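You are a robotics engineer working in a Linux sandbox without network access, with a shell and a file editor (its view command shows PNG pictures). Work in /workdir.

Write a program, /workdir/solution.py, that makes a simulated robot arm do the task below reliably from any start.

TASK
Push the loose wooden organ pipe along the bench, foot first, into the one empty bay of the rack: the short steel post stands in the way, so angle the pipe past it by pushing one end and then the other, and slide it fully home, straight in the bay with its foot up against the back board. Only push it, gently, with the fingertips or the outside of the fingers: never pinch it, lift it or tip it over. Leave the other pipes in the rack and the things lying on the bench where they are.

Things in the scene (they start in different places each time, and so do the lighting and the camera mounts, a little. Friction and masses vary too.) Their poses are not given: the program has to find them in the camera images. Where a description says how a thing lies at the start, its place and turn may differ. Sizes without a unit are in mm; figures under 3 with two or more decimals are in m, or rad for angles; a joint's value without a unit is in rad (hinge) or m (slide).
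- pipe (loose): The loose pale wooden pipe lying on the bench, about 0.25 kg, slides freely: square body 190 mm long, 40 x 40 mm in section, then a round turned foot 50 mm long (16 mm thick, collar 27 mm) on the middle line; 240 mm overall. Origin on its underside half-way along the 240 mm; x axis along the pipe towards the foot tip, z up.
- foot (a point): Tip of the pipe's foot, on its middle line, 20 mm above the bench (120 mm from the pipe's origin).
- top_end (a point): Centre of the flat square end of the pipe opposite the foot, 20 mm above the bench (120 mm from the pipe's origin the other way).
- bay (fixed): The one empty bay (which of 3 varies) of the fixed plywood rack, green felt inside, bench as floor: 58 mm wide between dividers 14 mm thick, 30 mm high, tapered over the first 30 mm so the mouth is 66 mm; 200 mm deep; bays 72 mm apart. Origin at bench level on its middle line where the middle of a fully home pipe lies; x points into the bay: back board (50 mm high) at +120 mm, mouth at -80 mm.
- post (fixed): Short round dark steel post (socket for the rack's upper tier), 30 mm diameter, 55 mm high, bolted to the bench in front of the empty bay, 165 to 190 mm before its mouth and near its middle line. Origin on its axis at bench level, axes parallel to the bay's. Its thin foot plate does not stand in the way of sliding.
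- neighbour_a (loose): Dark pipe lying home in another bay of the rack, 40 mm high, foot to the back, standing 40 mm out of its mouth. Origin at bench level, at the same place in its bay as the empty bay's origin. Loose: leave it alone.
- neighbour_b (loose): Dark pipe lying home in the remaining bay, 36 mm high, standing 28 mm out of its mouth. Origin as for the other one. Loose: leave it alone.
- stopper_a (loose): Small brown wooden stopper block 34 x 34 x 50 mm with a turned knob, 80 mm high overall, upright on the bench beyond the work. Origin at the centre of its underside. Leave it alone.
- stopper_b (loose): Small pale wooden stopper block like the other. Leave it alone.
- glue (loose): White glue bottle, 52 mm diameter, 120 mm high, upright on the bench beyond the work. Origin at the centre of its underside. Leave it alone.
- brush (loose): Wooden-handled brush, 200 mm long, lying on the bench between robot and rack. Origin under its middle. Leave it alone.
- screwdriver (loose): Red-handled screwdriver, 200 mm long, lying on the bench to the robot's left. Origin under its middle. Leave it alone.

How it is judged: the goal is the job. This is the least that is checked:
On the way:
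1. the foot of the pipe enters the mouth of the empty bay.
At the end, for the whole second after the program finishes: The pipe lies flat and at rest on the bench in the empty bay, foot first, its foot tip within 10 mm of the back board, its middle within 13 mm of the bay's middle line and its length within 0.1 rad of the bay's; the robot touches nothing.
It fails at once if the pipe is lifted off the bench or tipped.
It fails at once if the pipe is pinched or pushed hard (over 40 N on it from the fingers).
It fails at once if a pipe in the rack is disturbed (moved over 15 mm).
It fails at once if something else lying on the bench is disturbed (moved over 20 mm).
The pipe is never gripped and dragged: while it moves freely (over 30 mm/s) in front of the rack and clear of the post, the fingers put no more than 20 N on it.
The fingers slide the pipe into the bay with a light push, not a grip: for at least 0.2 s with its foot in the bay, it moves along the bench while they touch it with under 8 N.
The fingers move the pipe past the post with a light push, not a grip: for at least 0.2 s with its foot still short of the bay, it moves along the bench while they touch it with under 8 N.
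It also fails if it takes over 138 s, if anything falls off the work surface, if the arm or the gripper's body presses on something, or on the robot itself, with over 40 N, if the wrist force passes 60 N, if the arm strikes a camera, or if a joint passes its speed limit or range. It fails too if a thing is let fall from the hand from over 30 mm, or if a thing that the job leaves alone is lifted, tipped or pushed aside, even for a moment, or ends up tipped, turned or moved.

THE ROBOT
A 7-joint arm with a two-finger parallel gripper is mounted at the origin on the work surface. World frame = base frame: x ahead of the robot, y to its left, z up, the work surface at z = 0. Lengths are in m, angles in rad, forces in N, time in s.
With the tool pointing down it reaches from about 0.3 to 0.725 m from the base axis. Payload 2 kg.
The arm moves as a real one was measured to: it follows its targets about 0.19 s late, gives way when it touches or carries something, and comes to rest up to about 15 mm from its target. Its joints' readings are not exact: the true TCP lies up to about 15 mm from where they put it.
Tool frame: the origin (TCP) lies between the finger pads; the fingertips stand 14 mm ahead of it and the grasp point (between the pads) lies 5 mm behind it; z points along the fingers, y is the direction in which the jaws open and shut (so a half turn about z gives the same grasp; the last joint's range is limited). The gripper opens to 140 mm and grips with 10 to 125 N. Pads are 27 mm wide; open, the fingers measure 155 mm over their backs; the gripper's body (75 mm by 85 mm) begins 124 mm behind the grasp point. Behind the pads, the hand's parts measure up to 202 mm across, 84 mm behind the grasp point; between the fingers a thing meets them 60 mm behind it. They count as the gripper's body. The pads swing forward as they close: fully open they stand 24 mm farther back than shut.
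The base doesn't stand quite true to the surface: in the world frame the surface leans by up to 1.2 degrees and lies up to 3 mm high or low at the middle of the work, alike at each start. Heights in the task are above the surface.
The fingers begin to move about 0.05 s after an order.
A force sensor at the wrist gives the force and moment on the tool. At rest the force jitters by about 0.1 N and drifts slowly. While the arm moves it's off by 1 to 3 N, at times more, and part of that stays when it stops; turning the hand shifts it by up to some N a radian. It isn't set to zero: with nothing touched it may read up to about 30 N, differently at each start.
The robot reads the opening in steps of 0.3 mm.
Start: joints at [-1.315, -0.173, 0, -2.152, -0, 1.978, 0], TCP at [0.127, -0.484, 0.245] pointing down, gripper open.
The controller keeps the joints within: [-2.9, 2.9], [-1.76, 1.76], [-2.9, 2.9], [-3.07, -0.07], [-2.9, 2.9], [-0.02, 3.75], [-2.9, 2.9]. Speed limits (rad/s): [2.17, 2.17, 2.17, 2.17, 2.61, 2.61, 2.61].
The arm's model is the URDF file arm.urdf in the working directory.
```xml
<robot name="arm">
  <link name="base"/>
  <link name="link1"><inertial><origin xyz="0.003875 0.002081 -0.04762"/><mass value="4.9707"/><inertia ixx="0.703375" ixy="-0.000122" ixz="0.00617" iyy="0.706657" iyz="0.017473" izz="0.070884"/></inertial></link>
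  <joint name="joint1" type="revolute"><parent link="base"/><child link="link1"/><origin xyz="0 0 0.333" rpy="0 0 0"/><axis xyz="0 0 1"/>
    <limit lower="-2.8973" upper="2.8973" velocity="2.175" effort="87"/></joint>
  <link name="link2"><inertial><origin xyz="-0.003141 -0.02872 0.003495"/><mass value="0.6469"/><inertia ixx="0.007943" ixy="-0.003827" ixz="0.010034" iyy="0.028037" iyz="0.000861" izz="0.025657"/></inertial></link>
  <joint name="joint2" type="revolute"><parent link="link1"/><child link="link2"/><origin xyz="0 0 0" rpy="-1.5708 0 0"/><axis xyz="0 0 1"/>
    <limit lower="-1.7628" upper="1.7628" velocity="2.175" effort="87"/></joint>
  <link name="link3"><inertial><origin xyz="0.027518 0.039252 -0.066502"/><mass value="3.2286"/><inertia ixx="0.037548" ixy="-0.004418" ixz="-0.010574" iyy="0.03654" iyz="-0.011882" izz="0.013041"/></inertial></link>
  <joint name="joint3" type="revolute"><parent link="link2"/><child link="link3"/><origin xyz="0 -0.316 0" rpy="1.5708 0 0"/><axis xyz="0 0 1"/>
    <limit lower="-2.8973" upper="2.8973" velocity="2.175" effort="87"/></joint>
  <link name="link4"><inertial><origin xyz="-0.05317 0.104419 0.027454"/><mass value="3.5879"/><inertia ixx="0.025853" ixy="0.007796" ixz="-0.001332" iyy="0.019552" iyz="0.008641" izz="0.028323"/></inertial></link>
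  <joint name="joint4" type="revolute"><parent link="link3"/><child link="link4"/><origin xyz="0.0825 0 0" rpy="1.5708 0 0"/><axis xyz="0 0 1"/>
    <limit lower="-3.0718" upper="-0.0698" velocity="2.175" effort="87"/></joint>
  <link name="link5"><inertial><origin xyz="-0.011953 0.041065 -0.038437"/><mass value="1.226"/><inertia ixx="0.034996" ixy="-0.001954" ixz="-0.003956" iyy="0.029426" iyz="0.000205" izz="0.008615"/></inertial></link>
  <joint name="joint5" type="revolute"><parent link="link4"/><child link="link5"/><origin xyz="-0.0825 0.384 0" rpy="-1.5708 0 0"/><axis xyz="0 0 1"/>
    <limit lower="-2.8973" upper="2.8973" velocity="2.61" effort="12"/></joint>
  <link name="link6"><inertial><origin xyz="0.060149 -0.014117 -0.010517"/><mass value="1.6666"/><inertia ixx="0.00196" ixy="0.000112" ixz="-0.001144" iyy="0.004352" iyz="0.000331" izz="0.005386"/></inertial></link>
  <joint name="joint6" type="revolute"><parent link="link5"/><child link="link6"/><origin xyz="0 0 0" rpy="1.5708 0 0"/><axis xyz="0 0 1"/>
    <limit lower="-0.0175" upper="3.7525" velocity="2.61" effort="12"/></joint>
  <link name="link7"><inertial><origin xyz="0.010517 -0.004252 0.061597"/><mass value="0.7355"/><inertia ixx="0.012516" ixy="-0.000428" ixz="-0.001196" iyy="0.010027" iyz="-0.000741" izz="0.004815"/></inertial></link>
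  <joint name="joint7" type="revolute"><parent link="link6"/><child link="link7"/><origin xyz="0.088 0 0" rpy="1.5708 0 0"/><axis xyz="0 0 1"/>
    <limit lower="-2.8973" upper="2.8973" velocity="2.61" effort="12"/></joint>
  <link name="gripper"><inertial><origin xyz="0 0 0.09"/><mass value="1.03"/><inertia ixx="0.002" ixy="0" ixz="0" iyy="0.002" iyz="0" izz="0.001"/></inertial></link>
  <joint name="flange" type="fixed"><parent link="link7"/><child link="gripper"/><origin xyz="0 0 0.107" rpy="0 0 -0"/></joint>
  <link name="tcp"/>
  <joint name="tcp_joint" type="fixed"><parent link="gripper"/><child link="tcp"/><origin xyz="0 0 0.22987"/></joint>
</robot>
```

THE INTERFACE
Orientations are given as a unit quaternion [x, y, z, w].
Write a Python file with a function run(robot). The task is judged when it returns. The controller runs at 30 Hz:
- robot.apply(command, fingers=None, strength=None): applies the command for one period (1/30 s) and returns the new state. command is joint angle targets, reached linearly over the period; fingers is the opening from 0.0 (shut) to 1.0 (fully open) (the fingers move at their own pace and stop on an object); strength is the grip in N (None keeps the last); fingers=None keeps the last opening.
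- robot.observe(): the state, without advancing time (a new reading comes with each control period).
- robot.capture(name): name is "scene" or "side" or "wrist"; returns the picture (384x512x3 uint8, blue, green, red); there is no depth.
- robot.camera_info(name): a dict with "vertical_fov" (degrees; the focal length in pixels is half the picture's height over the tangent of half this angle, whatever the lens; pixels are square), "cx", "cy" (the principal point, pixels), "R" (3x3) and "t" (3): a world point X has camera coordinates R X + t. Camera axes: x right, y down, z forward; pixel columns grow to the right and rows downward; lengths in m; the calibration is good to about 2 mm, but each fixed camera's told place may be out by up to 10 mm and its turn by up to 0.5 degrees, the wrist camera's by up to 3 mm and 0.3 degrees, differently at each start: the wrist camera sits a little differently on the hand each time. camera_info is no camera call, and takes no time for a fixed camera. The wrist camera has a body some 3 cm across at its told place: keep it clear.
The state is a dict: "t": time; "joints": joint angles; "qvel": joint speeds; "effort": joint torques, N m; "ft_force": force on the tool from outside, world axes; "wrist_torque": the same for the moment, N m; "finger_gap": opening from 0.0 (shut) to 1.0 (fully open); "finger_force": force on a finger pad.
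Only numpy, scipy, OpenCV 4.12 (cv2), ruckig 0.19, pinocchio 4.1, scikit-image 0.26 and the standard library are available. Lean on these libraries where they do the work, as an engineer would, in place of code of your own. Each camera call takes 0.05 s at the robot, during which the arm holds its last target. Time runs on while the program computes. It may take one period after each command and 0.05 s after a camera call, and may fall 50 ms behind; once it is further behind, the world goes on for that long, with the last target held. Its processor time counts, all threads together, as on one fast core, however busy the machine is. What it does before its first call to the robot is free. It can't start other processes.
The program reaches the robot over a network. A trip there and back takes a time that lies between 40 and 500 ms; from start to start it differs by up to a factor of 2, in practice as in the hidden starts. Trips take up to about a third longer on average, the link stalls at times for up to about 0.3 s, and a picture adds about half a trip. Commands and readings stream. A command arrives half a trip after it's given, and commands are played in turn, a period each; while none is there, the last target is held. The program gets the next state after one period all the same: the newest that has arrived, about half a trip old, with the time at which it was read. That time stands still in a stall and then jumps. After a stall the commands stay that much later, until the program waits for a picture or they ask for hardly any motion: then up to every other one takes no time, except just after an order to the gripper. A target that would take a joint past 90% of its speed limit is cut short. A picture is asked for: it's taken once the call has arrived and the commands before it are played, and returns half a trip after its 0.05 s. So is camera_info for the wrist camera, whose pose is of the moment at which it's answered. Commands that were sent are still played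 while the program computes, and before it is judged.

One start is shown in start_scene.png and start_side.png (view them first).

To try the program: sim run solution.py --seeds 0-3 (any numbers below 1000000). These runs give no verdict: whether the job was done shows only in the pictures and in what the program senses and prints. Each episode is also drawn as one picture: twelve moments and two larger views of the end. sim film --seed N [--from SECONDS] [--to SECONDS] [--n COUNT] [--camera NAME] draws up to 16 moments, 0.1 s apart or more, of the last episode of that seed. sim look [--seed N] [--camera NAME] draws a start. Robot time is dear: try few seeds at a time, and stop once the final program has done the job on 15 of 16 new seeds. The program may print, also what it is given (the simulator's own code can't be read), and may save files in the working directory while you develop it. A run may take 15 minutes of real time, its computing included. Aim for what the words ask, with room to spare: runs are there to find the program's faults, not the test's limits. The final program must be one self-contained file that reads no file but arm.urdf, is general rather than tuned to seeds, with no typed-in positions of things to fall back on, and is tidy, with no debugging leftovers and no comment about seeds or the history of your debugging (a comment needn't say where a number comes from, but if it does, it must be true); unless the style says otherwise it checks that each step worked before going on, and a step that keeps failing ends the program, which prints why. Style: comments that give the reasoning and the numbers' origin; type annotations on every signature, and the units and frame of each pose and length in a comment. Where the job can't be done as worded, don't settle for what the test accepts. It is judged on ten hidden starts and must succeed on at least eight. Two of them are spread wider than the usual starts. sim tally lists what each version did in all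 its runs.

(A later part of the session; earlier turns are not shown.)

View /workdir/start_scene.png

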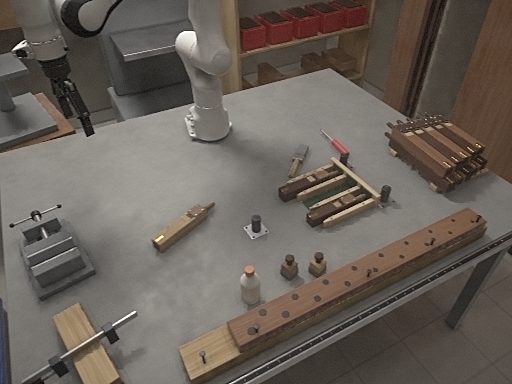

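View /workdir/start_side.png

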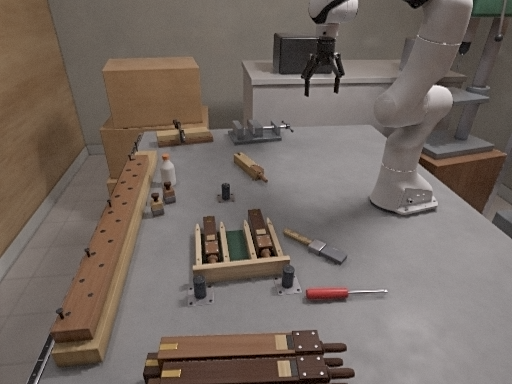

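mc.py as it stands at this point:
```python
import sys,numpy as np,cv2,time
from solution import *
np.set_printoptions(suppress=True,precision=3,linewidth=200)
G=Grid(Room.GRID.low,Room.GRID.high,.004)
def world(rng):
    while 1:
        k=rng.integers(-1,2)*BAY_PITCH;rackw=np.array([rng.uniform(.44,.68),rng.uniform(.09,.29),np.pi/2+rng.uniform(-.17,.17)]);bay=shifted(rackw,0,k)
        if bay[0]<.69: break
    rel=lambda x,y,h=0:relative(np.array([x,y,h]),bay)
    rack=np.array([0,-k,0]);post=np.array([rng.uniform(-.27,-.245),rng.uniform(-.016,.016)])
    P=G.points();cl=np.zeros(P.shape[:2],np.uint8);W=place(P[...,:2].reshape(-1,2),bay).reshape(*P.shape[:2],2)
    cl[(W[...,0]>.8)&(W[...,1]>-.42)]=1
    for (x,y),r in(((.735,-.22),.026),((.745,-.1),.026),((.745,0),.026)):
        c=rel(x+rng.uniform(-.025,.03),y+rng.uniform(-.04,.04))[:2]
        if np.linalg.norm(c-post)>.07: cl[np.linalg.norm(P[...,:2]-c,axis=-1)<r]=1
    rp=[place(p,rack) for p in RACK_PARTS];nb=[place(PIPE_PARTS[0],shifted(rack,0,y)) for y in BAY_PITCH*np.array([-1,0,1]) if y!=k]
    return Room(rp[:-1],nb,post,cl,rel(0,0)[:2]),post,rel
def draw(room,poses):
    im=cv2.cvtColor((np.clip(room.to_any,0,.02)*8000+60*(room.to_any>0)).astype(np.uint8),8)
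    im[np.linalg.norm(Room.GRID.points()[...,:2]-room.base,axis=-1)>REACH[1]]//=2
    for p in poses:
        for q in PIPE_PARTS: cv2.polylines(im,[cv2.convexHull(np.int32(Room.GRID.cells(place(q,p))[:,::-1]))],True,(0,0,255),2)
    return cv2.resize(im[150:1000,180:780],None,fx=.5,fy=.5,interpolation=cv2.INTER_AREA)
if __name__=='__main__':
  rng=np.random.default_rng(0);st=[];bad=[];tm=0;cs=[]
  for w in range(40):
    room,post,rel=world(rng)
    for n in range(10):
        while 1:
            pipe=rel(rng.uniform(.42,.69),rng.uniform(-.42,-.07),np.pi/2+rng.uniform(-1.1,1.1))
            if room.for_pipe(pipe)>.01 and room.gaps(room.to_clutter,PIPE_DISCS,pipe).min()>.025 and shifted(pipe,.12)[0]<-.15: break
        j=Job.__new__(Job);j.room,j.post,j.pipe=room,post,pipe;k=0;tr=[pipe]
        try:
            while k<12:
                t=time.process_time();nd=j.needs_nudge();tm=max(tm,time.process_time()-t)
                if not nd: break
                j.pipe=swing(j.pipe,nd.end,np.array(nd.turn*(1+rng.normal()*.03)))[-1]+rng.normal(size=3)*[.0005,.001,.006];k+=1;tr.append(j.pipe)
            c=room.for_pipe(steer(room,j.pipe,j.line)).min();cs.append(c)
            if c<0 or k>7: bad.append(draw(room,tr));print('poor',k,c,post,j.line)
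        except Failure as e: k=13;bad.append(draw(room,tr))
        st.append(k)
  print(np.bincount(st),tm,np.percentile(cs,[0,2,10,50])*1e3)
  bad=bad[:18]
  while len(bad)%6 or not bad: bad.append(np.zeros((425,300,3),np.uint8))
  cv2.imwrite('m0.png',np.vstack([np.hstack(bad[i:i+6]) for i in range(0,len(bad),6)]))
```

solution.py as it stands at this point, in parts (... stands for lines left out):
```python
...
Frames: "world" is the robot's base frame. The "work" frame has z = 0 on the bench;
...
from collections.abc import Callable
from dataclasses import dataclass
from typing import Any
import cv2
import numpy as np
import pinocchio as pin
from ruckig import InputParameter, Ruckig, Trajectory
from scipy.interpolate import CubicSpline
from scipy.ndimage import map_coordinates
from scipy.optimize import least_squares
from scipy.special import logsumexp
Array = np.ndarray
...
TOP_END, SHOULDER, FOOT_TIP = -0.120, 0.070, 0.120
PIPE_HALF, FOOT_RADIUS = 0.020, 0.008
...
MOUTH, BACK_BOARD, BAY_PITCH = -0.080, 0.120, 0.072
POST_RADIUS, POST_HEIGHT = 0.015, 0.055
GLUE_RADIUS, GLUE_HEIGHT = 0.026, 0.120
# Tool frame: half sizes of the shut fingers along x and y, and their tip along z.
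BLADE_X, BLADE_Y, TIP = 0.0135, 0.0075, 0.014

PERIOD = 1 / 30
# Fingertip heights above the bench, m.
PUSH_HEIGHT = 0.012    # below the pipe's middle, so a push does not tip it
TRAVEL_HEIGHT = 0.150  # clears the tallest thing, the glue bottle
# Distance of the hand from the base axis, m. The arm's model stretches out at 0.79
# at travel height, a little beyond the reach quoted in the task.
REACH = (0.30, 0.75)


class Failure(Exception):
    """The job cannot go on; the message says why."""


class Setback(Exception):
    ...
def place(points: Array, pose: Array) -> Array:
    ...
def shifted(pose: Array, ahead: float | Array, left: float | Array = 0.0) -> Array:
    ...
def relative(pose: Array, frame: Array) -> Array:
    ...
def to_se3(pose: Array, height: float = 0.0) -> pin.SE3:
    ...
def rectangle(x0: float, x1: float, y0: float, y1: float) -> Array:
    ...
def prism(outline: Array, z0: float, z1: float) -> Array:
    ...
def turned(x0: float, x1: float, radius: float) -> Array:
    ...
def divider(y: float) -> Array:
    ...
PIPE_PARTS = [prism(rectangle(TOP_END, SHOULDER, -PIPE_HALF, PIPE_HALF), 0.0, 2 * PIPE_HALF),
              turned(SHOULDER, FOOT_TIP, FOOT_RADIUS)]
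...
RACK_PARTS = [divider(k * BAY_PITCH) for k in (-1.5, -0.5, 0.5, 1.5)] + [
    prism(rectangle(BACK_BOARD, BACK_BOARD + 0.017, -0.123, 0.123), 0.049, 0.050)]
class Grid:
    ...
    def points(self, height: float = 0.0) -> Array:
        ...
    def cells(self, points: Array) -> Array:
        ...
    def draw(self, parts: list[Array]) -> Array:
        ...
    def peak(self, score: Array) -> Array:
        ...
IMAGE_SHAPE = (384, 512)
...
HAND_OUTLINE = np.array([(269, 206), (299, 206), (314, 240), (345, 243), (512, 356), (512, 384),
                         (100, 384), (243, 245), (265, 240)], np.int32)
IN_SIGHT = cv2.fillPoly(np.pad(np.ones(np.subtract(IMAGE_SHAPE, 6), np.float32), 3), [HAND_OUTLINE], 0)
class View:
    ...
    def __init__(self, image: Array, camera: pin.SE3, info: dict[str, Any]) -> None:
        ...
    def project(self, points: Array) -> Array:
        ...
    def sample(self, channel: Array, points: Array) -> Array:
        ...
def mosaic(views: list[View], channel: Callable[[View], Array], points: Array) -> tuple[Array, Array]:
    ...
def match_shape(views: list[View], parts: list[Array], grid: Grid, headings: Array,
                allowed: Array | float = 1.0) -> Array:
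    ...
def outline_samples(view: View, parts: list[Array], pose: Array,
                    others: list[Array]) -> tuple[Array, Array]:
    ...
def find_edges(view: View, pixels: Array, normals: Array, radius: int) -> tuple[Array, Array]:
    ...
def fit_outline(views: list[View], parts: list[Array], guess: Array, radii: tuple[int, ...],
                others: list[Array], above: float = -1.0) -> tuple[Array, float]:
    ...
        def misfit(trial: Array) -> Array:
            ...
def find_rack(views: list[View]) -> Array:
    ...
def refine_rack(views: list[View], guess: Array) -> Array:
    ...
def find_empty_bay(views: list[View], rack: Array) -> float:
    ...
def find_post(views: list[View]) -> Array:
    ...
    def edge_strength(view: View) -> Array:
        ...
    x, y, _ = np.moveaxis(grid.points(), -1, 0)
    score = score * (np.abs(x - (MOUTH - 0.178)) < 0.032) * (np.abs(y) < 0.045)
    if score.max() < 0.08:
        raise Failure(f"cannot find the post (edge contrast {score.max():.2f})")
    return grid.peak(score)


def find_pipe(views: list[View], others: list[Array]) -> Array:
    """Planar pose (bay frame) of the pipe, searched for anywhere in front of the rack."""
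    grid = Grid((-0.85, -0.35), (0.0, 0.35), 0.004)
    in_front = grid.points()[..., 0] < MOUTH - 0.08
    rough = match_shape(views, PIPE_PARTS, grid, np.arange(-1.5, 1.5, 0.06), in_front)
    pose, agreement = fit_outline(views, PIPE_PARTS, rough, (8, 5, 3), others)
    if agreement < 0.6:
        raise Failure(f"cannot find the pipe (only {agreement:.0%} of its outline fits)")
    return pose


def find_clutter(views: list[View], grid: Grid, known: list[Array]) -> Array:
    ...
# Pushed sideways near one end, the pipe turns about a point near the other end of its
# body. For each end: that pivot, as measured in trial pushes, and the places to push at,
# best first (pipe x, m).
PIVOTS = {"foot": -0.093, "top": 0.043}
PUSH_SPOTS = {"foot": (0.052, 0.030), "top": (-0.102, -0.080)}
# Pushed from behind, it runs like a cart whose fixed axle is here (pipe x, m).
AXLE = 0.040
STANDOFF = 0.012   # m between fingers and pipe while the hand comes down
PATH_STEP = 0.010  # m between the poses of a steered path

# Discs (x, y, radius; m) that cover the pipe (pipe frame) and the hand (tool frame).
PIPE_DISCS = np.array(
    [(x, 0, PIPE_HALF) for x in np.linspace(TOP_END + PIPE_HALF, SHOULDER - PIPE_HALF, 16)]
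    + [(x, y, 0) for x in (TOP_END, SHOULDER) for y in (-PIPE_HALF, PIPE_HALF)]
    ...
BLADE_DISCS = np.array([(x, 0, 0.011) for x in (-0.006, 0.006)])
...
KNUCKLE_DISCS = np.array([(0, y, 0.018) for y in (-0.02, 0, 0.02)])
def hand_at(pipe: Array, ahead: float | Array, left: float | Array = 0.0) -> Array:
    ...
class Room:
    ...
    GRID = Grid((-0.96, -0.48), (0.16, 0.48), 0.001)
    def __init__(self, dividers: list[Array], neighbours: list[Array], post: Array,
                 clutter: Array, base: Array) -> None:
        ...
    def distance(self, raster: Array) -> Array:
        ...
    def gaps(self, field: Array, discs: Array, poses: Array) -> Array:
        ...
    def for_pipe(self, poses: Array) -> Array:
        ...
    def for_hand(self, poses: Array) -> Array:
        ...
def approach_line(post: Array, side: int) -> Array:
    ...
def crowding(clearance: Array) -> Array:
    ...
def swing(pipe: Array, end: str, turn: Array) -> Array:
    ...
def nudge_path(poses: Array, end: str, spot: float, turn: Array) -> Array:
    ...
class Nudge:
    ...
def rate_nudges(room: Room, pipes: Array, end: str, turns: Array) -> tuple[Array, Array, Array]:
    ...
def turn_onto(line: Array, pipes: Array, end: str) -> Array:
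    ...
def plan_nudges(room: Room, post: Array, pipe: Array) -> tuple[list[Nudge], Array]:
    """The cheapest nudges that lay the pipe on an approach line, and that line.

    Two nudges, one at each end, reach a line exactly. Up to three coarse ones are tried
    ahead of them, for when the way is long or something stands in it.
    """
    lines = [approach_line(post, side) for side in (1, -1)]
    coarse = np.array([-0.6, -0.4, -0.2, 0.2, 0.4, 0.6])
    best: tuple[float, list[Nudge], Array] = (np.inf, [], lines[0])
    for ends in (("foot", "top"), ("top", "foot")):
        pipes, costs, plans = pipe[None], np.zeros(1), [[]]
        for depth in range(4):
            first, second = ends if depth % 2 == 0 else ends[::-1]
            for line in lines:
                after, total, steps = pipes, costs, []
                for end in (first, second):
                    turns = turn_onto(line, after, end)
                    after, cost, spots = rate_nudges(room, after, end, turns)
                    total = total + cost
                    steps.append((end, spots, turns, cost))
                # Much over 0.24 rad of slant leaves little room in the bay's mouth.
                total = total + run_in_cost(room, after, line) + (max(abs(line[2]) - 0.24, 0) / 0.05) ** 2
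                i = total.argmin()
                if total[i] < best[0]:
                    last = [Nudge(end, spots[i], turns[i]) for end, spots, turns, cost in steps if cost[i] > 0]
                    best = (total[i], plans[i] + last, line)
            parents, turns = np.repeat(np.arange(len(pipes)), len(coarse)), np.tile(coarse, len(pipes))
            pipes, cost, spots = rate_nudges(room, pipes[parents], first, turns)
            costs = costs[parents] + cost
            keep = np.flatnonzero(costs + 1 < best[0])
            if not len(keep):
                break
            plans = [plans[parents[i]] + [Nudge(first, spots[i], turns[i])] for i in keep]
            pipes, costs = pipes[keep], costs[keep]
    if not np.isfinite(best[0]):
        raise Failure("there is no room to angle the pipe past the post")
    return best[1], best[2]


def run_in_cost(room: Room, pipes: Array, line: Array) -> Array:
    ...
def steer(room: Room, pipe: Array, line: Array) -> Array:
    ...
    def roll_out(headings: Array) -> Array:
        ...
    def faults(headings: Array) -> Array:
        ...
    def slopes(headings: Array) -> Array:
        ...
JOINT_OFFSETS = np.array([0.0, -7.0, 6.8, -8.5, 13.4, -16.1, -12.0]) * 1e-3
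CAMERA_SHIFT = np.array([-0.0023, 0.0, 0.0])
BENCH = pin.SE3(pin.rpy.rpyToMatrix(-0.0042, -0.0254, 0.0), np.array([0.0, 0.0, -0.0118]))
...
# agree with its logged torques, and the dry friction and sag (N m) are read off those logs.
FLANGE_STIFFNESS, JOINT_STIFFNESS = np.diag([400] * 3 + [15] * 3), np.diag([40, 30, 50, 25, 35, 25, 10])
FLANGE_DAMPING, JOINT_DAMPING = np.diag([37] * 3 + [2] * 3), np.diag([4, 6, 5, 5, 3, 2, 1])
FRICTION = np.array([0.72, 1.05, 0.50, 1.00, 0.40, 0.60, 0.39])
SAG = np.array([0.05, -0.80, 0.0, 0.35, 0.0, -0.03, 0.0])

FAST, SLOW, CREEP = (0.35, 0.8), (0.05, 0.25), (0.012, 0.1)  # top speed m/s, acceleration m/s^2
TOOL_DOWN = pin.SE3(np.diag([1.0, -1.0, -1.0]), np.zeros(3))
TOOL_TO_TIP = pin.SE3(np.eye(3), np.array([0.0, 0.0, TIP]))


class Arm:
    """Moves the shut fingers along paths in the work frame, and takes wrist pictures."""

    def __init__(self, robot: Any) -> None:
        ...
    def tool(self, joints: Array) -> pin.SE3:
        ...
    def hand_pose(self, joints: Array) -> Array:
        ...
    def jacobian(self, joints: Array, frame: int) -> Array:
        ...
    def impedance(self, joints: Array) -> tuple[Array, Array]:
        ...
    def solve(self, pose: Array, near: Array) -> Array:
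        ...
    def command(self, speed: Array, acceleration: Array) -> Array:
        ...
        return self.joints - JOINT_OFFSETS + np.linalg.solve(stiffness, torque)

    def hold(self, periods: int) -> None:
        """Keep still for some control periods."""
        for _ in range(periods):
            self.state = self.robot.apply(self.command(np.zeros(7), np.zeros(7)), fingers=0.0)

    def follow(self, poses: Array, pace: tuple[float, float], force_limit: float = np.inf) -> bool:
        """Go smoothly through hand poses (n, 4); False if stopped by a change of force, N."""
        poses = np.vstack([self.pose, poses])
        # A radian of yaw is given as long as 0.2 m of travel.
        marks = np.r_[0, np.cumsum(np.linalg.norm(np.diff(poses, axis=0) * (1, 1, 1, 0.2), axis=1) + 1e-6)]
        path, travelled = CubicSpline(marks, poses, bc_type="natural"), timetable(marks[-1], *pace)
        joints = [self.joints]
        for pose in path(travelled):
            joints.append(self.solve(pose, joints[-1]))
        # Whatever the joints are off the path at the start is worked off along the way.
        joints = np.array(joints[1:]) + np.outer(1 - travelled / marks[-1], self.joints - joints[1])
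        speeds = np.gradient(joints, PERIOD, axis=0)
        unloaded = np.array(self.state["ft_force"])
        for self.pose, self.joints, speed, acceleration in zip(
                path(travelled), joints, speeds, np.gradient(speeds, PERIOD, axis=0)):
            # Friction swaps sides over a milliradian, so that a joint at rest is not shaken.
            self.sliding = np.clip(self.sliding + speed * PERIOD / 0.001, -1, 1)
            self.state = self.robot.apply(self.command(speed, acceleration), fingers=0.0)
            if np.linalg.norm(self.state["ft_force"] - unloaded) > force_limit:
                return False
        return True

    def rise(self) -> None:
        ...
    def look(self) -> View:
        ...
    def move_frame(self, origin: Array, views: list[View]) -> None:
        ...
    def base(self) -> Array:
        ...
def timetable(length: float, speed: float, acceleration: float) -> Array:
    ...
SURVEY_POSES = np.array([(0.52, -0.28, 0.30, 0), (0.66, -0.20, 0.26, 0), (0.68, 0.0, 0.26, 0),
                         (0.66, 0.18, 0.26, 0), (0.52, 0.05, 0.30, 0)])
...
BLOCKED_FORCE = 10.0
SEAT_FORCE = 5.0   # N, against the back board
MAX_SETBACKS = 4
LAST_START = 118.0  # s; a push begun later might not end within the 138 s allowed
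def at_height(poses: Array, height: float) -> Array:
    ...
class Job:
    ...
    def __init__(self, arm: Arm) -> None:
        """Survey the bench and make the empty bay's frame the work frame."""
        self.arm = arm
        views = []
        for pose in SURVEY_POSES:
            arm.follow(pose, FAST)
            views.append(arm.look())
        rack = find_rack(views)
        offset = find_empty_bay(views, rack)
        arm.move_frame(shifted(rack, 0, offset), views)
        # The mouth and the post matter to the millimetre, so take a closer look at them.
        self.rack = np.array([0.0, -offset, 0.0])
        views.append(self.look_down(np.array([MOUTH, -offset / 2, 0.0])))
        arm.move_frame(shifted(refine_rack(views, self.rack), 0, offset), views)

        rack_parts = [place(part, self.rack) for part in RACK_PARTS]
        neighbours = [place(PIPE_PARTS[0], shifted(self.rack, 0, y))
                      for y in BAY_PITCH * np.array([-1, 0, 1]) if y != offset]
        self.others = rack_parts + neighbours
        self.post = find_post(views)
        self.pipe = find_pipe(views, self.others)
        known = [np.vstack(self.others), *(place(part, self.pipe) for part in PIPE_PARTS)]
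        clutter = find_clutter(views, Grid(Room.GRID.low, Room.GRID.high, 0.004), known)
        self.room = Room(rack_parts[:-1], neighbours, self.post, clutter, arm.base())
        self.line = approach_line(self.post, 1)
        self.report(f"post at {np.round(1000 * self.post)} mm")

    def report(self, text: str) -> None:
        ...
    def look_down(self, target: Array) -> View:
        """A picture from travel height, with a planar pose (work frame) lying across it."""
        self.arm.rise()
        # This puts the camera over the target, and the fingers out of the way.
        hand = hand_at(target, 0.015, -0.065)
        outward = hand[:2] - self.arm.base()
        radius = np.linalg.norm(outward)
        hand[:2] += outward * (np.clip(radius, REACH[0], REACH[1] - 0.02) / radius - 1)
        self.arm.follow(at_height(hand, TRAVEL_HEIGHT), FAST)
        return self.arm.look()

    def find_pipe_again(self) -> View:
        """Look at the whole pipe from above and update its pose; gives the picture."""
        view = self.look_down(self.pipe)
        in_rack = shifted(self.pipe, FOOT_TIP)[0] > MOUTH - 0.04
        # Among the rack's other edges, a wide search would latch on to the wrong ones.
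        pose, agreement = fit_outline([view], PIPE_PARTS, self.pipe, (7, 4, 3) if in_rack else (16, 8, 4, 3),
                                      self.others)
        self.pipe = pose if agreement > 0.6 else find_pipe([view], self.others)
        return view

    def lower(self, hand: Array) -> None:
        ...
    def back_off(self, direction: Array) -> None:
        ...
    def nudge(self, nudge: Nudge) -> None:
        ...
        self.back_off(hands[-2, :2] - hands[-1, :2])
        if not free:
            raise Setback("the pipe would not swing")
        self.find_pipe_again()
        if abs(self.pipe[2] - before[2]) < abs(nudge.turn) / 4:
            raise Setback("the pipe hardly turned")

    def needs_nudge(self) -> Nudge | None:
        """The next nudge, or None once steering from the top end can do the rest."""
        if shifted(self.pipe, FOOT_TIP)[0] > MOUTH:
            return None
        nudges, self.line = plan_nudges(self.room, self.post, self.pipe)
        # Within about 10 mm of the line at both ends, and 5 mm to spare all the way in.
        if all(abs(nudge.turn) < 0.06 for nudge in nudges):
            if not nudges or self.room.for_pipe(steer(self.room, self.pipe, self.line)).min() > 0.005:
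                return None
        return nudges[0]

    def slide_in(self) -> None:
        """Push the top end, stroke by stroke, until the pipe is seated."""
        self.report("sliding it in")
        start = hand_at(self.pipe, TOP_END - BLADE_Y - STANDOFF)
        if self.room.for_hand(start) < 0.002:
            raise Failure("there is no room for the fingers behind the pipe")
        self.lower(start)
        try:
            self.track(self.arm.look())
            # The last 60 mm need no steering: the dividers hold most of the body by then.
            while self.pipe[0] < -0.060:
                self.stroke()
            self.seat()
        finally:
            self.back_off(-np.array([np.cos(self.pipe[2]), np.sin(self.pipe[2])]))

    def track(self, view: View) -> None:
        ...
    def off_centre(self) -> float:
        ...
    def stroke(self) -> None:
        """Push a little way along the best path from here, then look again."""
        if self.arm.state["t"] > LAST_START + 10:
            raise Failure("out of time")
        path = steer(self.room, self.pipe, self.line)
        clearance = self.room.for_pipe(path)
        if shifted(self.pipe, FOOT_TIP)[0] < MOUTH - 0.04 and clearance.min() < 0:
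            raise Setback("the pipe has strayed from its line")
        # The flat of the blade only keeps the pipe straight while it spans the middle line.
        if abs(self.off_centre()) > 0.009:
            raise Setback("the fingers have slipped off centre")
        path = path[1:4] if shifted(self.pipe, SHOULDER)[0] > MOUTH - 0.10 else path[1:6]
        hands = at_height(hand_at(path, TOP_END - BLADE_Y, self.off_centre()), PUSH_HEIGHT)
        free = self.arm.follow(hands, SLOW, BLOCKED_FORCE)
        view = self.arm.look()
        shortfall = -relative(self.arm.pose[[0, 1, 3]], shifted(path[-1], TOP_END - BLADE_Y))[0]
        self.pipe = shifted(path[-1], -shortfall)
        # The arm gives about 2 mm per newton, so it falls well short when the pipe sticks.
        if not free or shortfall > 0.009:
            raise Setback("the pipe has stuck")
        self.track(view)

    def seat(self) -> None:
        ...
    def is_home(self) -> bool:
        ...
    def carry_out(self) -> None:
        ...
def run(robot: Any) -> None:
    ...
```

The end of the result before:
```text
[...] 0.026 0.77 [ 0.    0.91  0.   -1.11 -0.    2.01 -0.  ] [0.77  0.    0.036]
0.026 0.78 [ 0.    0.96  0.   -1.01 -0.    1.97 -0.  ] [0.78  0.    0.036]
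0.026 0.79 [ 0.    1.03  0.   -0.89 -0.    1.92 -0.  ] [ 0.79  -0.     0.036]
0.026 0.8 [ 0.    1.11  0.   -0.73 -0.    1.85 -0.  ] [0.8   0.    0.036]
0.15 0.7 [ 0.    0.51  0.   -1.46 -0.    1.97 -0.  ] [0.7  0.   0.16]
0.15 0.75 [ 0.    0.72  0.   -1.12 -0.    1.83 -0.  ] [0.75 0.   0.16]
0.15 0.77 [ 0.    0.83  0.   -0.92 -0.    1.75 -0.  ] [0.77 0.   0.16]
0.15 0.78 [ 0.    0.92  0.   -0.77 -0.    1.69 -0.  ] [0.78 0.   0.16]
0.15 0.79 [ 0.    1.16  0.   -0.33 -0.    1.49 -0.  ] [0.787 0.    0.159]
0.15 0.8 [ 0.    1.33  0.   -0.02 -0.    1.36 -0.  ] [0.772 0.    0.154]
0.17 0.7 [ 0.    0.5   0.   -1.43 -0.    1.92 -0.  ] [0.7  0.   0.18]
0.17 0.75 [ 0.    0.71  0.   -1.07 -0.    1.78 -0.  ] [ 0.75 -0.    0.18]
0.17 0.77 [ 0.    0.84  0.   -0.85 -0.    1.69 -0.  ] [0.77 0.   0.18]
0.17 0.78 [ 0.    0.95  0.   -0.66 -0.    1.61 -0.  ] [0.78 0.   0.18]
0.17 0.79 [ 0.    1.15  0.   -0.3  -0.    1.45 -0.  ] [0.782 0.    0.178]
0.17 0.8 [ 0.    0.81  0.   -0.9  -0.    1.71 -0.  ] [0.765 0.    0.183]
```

```bash
cd /workdir; python3 - <<'E'
s=open('solution.py').read()
def rep(a,b):
    global s
    assert s.count(a)==1,a
    s=s.replace(a,b)
rep('''# Distance of the hand from the base axis, m. The arm's model stretches out at 0.79
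# at travel height, a little beyond the reach quoted in the task.
REACH = (0.30, 0.75)''','''# Distance of the hand from the base axis, m. To get round the far side of the pipe it
# may go beyond the reach quoted in the task: the arm's model is fully stretched at 0.787.
REACH = (0.28, 0.775)''')
rep('np.clip(radius, REACH[0], REACH[1] - 0.02)','np.clip(radius, REACH[0], REACH[1] - 0.05)')
rep('''        poses = np.vstack([self.pose, poses])
''','''        poses = np.vstack([self.pose, poses])
''')
a=s.index('    def follow(');b=s.index('    def rise(')
s=s[:a]+'''    def route(self, poses: Array, speed: float, acceleration: float) -> tuple[Array, Array]:
        """Hand poses and joint angles, a period apart, of a smooth move through hand poses."""
        poses = np.vstack([self.pose, poses])
        # A radian of yaw is given as long as 0.2 m of travel.
        marks = np.r_[0, np.cumsum(np.linalg.norm(np.diff(poses, axis=0) * (1, 1, 1, 0.2), axis=1) + 1e-6)]
        travelled = timetable(marks[-1], speed, acceleration)
        path, joints = CubicSpline(marks, poses, bc_type="natural")(travelled), [self.joints]
        for pose in path:
            joints.append(self.solve(pose, joints[-1]))
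        # Whatever the joints are off the path at the start is worked off along the way.
        return path, np.array(joints[1:]) + np.outer(1 - travelled / marks[-1], self.joints - joints[1])

    def follow(self, poses: Array, pace: tuple[float, float], force_limit: float = np.inf) -> bool:
        """Go through hand poses (n, 4); False if stopped by a change of force over the limit, N."""
        path, joints = self.route(poses, *pace)
        # Near full stretch a modest hand speed takes fast joints, so slow the whole move.
        excess = np.abs(np.diff(joints, axis=0)).max() / PERIOD / JOINT_SPEED
        if excess > 1:
            path, joints = self.route(poses, pace[0] / excess, pace[1] / excess ** 2)
        speeds = np.gradient(joints, PERIOD, axis=0)
        unloaded = np.array(self.state["ft_force"])
        for pose, angles, speed, acceleration in zip(path, joints, speeds, np.gradient(speeds, PERIOD, axis=0)):
            self.pose, self.joints = pose, angles
            # Friction swaps sides over a milliradian, so that a joint at rest is not shaken.
            self.sliding = np.clip(self.sliding + speed * PERIOD / 0.001, -1, 1)
            self.state = self.robot.apply(self.command(speed, acceleration), fingers=0.0)
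            if np.linalg.norm(self.state["ft_force"] - unloaded) > force_limit:
                return False
        return True

'''+s[b:]
rep('''TOOL_DOWN =''','''JOINT_SPEED = 1.1  # rad/s, half the lowest limit
TOOL_DOWN =''')
rep('coarse = np.array([-0.6, -0.4, -0.2, 0.2, 0.4, 0.6])','coarse = np.array([-0.65, -0.45, -0.25, -0.1, 0.1, 0.25, 0.45, 0.65])')
rep('STANDOFF = 0.012 ','STANDOFF = 0.010 ')
a=s.index('    def needs_nudge(');b=s.index('    def slide_in(')
s=s[:a]+'''    def entering(self) -> bool:
        """Whether the foot is in the bay, or before its mouth and between the neighbours."""
        x, y, _ = shifted(self.pipe, FOOT_TIP)
        return x > MOUTH - 0.040 and abs(y) < BAY_PITCH / 2

    def needs_nudge(self) -> Nudge | None:
        """The next nudge, or None once steering from the top end can do the rest."""
        if self.entering():
            return None
        nudges, self.line = plan_nudges(self.room, self.post, self.pipe)
        # Both ends must be within about 9 mm of the line, or 5 mm where the way in is tight.
        roomy = self.room.for_pipe(steer(self.room, self.pipe, self.line)).min() > 0.005
        if all(abs(nudge.turn) < (0.065 if roomy else 0.035) for nudge in nudges):
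            return None
        return nudges[0]

'''+s[b:]
rep('''        in_rack = shifted(self.pipe, FOOT_TIP)[0] > MOUTH - 0.04
        # Among the rack's other edges, a wide search would latch on to the wrong ones.
        pose, agreement = fit_outline([view], PIPE_PARTS, self.pipe, (7, 4, 3) if in_rack else (16, 8, 4, 3),
                                      self.others)
''','''        # Among the rack's other edges, a wide search would latch on to the wrong ones.
        radii = (7, 4, 3) if self.entering() else (16, 8, 4, 3)
        pose, agreement = fit_outline([view], PIPE_PARTS, self.pipe, radii, self.others)
''')
rep('''        clearance = self.room.for_pipe(path)
        if shifted(self.pipe, FOOT_TIP)[0] < MOUTH - 0.04 and clearance.min() < 0:
''','''        # The loose things' margins are 3 mm and more; brushing post or divider does no harm.
        if not self.entering() and self.room.for_pipe(path).min() < -0.002:
''')
rep('''        path = path[1:4] if shifted(self.pipe, SHOULDER)[0] > MOUTH - 0.10 else path[1:6]
''','''        # Strokes of 80 mm in the open, 50 mm along the post and 30 mm into the bay.
        steps = np.interp(shifted(self.pipe, FOOT_TIP)[0], (-0.40, -0.25, -0.15), (8, 5, 3))
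        path = path[1:1 + round(steps)]
''')
rep('''        start = hand_at(self.pipe, TOP_END - BLADE_Y - STANDOFF)
        if self.room.for_hand(start) < 0.002:
            raise Failure("there is no room for the fingers behind the pipe")
        self.lower(start)
''','''        # On a second try the post may stand close behind the pipe: then stand off less.
        starts = [hand_at(self.pipe, TOP_END - BLADE_Y - gap) for gap in (STANDOFF, STANDOFF / 2)]
        starts = [start for start in starts if self.room.for_hand(start) > 0]
        if not starts:
            raise Failure("there is no room for the fingers behind the pipe")
        self.lower(starts[0])
''')
rep('''def find_pipe(views: list[View], others: list[Array]) -> Array:
    """Planar pose (bay frame) of the pipe, searched for anywhere in front of the rack."""
    grid = Grid((-0.85, -0.35), (0.0, 0.35), 0.004)
    in_front = grid.points()[..., 0] < MOUTH - 0.08
    rough = match_shape(views, PIPE_PARTS, grid, np.arange(-1.5, 1.5, 0.06), in_front)
''','''def find_pipe(views: list[View], others: list[Array], base: Array) -> Array:
    """Planar pose (bay frame) of the pipe, in front of the rack and in reach of the base (x, y), m."""
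    grid = Grid((-0.92, -0.48), (0.0, 0.48), 0.004)
    cells = grid.points()[..., :2]
    allowed = (cells[..., 0] < MOUTH - 0.08) & (np.linalg.norm(cells - base, axis=-1) < REACH[1])
    rough = match_shape(views, PIPE_PARTS, grid, np.arange(-1.6, 1.6, 0.06), allowed)
''')
rep('find_pipe(views, self.others)','find_pipe(views, self.others, arm.base())')
rep('find_pipe([view], self.others)','find_pipe([view], self.others, self.arm.base())')
open('solution.py','w').write(s)
E
sed -i 's/rng.uniform(.42,.69),rng.uniform(-.42,-.07)/rng.uniform(.40,.66),rng.uniform(-.41,-.08)/; s/if room.for_pipe(pipe)>.01 and/if max(np.linalg.norm(shifted(pipe,a)[:2]-room.base) for a in(-.12,.12))<.745 and room.for_pipe(pipe)>.01 and/' mc.py; python3 mc.py
```

View /workdir/m0.png

```text
poor 2 -0.0007173686605965873 [-0.259  0.014] [-0.055  0.    -0.302]
poor 2 -0.0002618359778564895 [-0.259  0.014] [-0.055  0.    -0.302]
poor 5 -0.0011555489595763318 [-0.259  0.014] [-0.055  0.    -0.302]
poor 6 -0.001289309475892144 [-0.259  0.014] [-0.055  0.    -0.302]
poor 4 -0.0006041085974593484 [-0.259  0.014] [-0.055  0.    -0.302]
poor 2 -0.0007471511329111765 [-0.259  0.014] [-0.055  0.    -0.302]
poor 2 -0.001433262692989705 [-0.259  0.014] [-0.055  0.    -0.302]
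poor 4 -0.0012681384514566345 [-0.259  0.014] [-0.055  0.    -0.302]
poor 3 -0.0013821429072411844 [-0.259  0.014] [-0.055  0.    -0.302]
[  2  32 164 131  44  16   1   0   0   0   0   0   0  10] 0.3371058999999992 [-1.433 -0.337  4.551  6.507]
```

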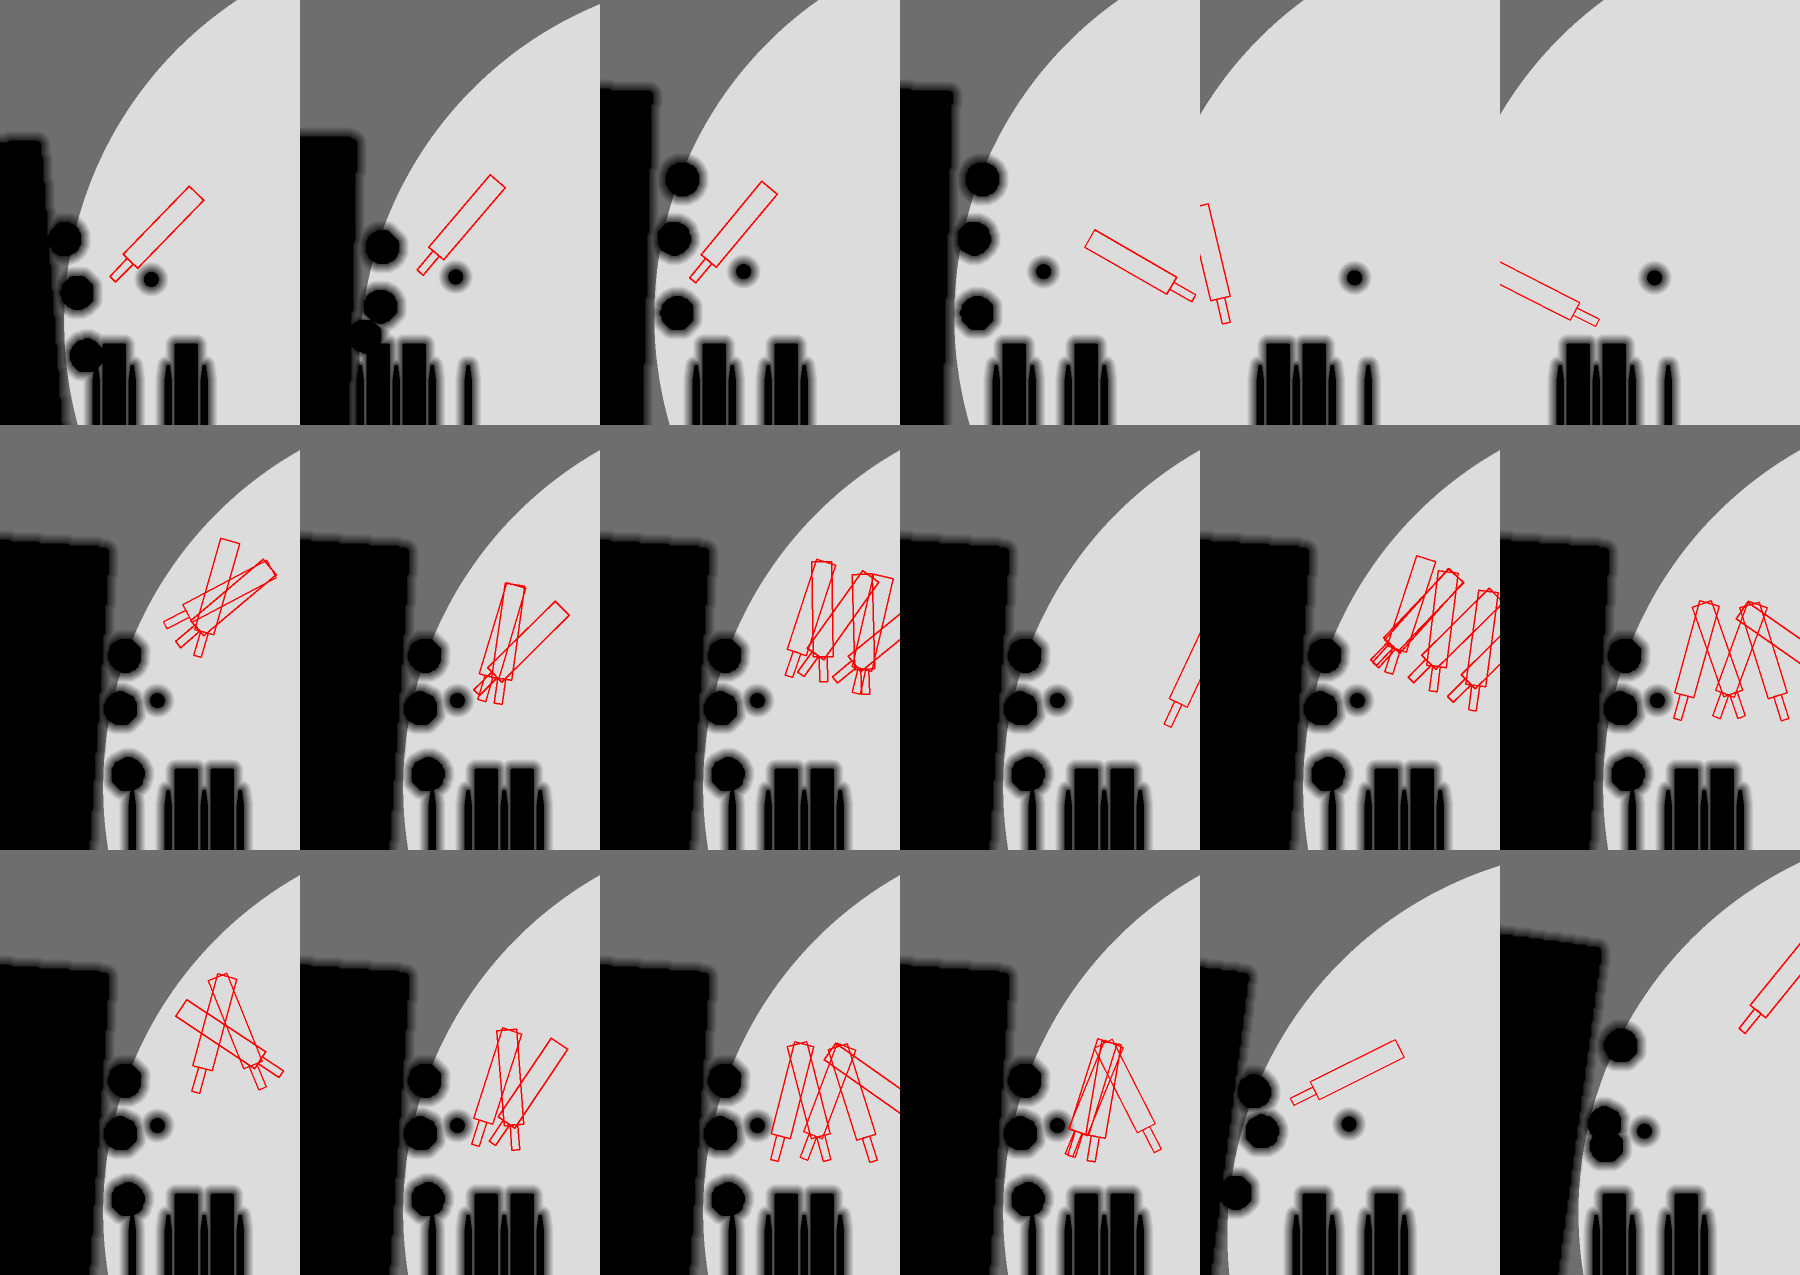

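```bash
cd /workdir; cat solution.py wrap.txt > dev.py; (sim run dev.py --seeds 8-9; sim run dev.py --seeds 13-14; sim run dev.py --seeds 26-27) > o1 2>&1; grep -v trk o1; grep trk o1 | awk '{print $NF}' | sort -n | head
```

```text
seed 8: ran (61.89 s, 0.88 s of it while the program computed)
  peaks (forces smoothed over 0.04 s; joint_speed as a share of its limit): {'wrist_N': 5.46, 'joint_speed': 0.43}
  printed:
     13.7 s  pipe (-416, 51) mm -0.719 rad  post at [-255.    3.] mm
         seen [-416.   51. -722.] dev [-0.2 -0.3 -2.9]
     17.0 s  pipe (-416, 51) mm -0.722 rad  pushing the foot end round by +0.46 rad
         seen [-397.   88. -260.] dev [-0.3 -0.2  3.3]
     26.1 s  pipe (-397, 88) mm -0.260 rad  sliding it in
     52.4 s  pipe (-44, -2) mm +0.017 rad  seating it
         seen [ 0.  1. -2.] dev [ 0.5  0.7 -1.6]
     59.9 s  pipe (0, 1) mm -0.002 rad  gap to the back board -0.4 mm
    Done: the pipe is home.
    d/run_1799219286778.pkl
seed 9: ran (75.4 s, 0.94 s of it while the program computed)
  peaks (forces smoothed over 0.04 s; joint_speed as a share of its limit): {'wrist_N': 5.61, 'joint_speed': 0.43}
  printed:
     13.5 s  pipe (-297, 166) mm +0.656 rad  post at [-253.   -4.] mm
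         seen [-298.  166.  658.] dev [-1.7  0.6  2.7]
     16.3 s  pipe (-298, 166) mm +0.658 rad  pushing the foot end round by -0.65 rad
         seen [-279.  112.    6.] dev [ 0.5  2.6 -2.5]
     27.0 s  pipe (-279, 112) mm +0.006 rad  pushing the top end round by +0.32 rad
         seen [-277.  102.  326.] dev [0.7 3.2 0.3]
     36.2 s  pipe (-277, 102) mm +0.326 rad  pushing the foot end round by -0.57 rad
         seen [-273.   53. -243.] dev [ 0.7  3.2 -1. ]
     46.4 s  pipe (-273, 53) mm -0.243 rad  sliding it in
     66.0 s  pipe (-34, 0) mm -0.014 rad  seating it
         seen [-0.  1.  0.] dev [1.8 0.8 0.2]
     73.4 s  pipe (-0, 1) mm +0.000 rad  gap to the back board 0.7 mm
    Done: the pipe is home.
    d/run_1799219292286.pkl
seed 8 drawn, picture: /workdir/pics/film_15_8.png
seed 9 drawn, picture: /workdir/pics/film_15_9.png
2 run
seed 13: ran (80.25 s, 1.14 s of it while the program computed)
  peaks (forces smoothed over 0.04 s; joint_speed as a share of its limit): {'wrist_N': 5.99, 'joint_speed': 0.48}
  printed:
     12.9 s  pipe (-452, 23) mm +0.677 rad  post at [-251.    0.] mm
         seen [-453.   23.  675.] dev [-1.3  0.9 -2.1]
     16.0 s  pipe (-453, 23) mm +0.675 rad  pushing the top end round by -0.65 rad
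         seen [-464.   49.    4.] dev [ -0.7  -0.  -20.2]
     26.8 s  pipe (-464, 49) mm +0.004 rad  pushing the top end round by -0.55 rad
         seen [-458.   71. -568.] dev [ -0.5  -0.8 -25.1]
     36.8 s  pipe (-458, 71) mm -0.568 rad  pushing the foot end round by +0.31 rad
         seen [-447.   98. -245.] dev [-0.3  0.7 10. ]
     45.1 s  pipe (-447, 98) mm -0.245 rad  sliding it in
     70.9 s  pipe (-51, -2) mm +0.023 rad  seating it
         seen [-1.  0. -2.] dev [ 2.4  0.4 -2.3]
     78.3 s  pipe (-1, 0) mm -0.002 rad  gap to the back board 1.0 mm
    Done: the pipe is home.
    d/run_1799219345082.pkl
seed 14: ran (104.22 s, 2.1 s of it while the program computed)
  peaks (forces smoothed over 0.04 s; joint_speed as a share of its limit): {'wrist_N': 1.86, 'joint_speed': 0.43}
  printed:
     12.5 s  pipe (-648, -97) mm -1.072 rad  post at [-245.   -6.] mm
         seen [ -647.   -98. -1073.] dev [ 1.2  1.  -1.1]
     16.2 s  pipe (-647, -98) mm -1.073 rad  pushing the foot end round by +0.65 rad
         seen [-607.  -55. -418.] dev [-0.6 -0.9  4.9]
     26.6 s  pipe (-607, -55) mm -0.418 rad  pushing the top end round by +0.65 rad
         seen [-610.  -79.  239.] dev [0.9 3.2 7.2]
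     37.6 s  pipe (-610, -79) mm +0.239 rad  pushing the top end round by +0.64 rad
         seen [-597.  -99.  880.] dev [1.2 2.5 1.1]
     48.4 s  pipe (-597, -99) mm +0.880 rad  pushing the foot end round by -0.62 rad
         seen [-568. -146.  258.] dev [-2.   1.3 -3.2]
     58.8 s  pipe (-568, -146) mm +0.258 rad  sliding it in
     63.3 s  pipe (-568, -146) mm +0.258 rad  setback: lost sight of the pipe
         seen [-568. -146.  259.] dev [0.1 0.2 0.9]
     66.2 s  pipe (-568, -146) mm +0.259 rad  sliding it in
     70.8 s  pipe (-568, -146) mm +0.259 rad  setback: lost sight of the pipe
         seen [-568. -146.  257.] dev [ 0.2  0.2 -2.1]
     73.7 s  pipe (-568, -146) mm +0.257 rad  pushing the top end round by +0.04 rad
         seen [-568. -147.  278.] dev [ -0.4   0.6 -14.8]
     81.6 s  pipe (-568, -147) mm +0.278 rad  sliding it in
     86.2 s  pipe (-568, -147) mm +0.278 rad  setback: lost sight of the pipe
         seen [-568. -146.  277.] dev [ 0.2  0.4 -1.4]
     89.1 s  pipe (-568, -146) mm +0.277 rad  sliding it in
     93.7 s  pipe (-568, -146) mm +0.277 rad  setback: lost sight of the pipe
         seen [-568. -146.  276.] dev [ 0.2 -0.2 -0.5]
     96.7 s  pipe (-568, -146) mm +0.276 rad  sliding it in
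    Stopped: too many setbacks, the last: lost sight of the pipe.
    d/run_1799219357660.pkl
seed 13 drawn, picture: /workdir/pics/film_17_13.png
seed 14 drawn, picture: /workdir/pics/film_17_14.png
2 run
seed 26: ran (59.53 s, 0.78 s of it while the program computed)
  peaks (forces smoothed over 0.04 s; joint_speed as a share of its limit): {'wrist_N': 4.75, 'joint_speed': 0.43}
  printed:
     12.7 s  pipe (-270, -63) mm -0.308 rad  post at [-261.   11.] mm
         seen [-270.  -62. -310.] dev [-0.1  0.5 -1.7]
     15.3 s  pipe (-270, -62) mm -0.310 rad  pushing the top end round by +0.16 rad
         seen [-271.  -69. -148.] dev [1.2 0.5 2.3]
     23.5 s  pipe (-271, -69) mm -0.148 rad  pushing the foot end round by +0.32 rad
         seen [-270.  -41.  178.] dev [ 0.1 -2.8  1.1]
     31.9 s  pipe (-270, -41) mm +0.178 rad  sliding it in
     50.4 s  pipe (-43, -2) mm +0.026 rad  seating it
         seen [ 1.  1. -2.] dev [-0.1  1.1 -2.4]
     57.6 s  pipe (1, 1) mm -0.002 rad  gap to the back board -0.5 mm
    Done: the pipe is home.
    d/run_1799219396046.pkl
seed 27: ran (64.01 s, 0.74 s of it while the program computed)
  peaks (forces smoothed over 0.04 s; joint_speed as a share of its limit): {'wrist_N': 4.86, 'joint_speed': 0.45}
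  printed:
     14.4 s  pipe (-475, -89) mm +0.301 rad  post at [-263.    6.] mm
         seen [-477.  -88.  300.] dev [-1.1  0.9 -0.7]
     17.5 s  pipe (-477, -88) mm +0.300 rad  pushing the top end round by -0.09 rad
         seen [-478.  -84.  198.] dev [ -0.2   0.3 -11. ]
     25.4 s  pipe (-478, -84) mm +0.198 rad  sliding it in
     54.0 s  pipe (-50, 1) mm -0.015 rad  seating it
         seen [ 2.  1. -1.] dev [ 3.9  1.2 -0.5]
     61.9 s  pipe (2, 1) mm -0.001 rad  gap to the back board -1.2 mm
    Done: the pipe is home.
    d/run_1799219398414.pkl
seed 26 drawn, picture: /workdir/pics/film_19_26.png
seed 27 drawn, picture: /workdir/pics/film_19_27.png
2 run
4.4
5.0
5.8
6.0
6.4
6.7
6.8
7.0
7.0
7.1
```

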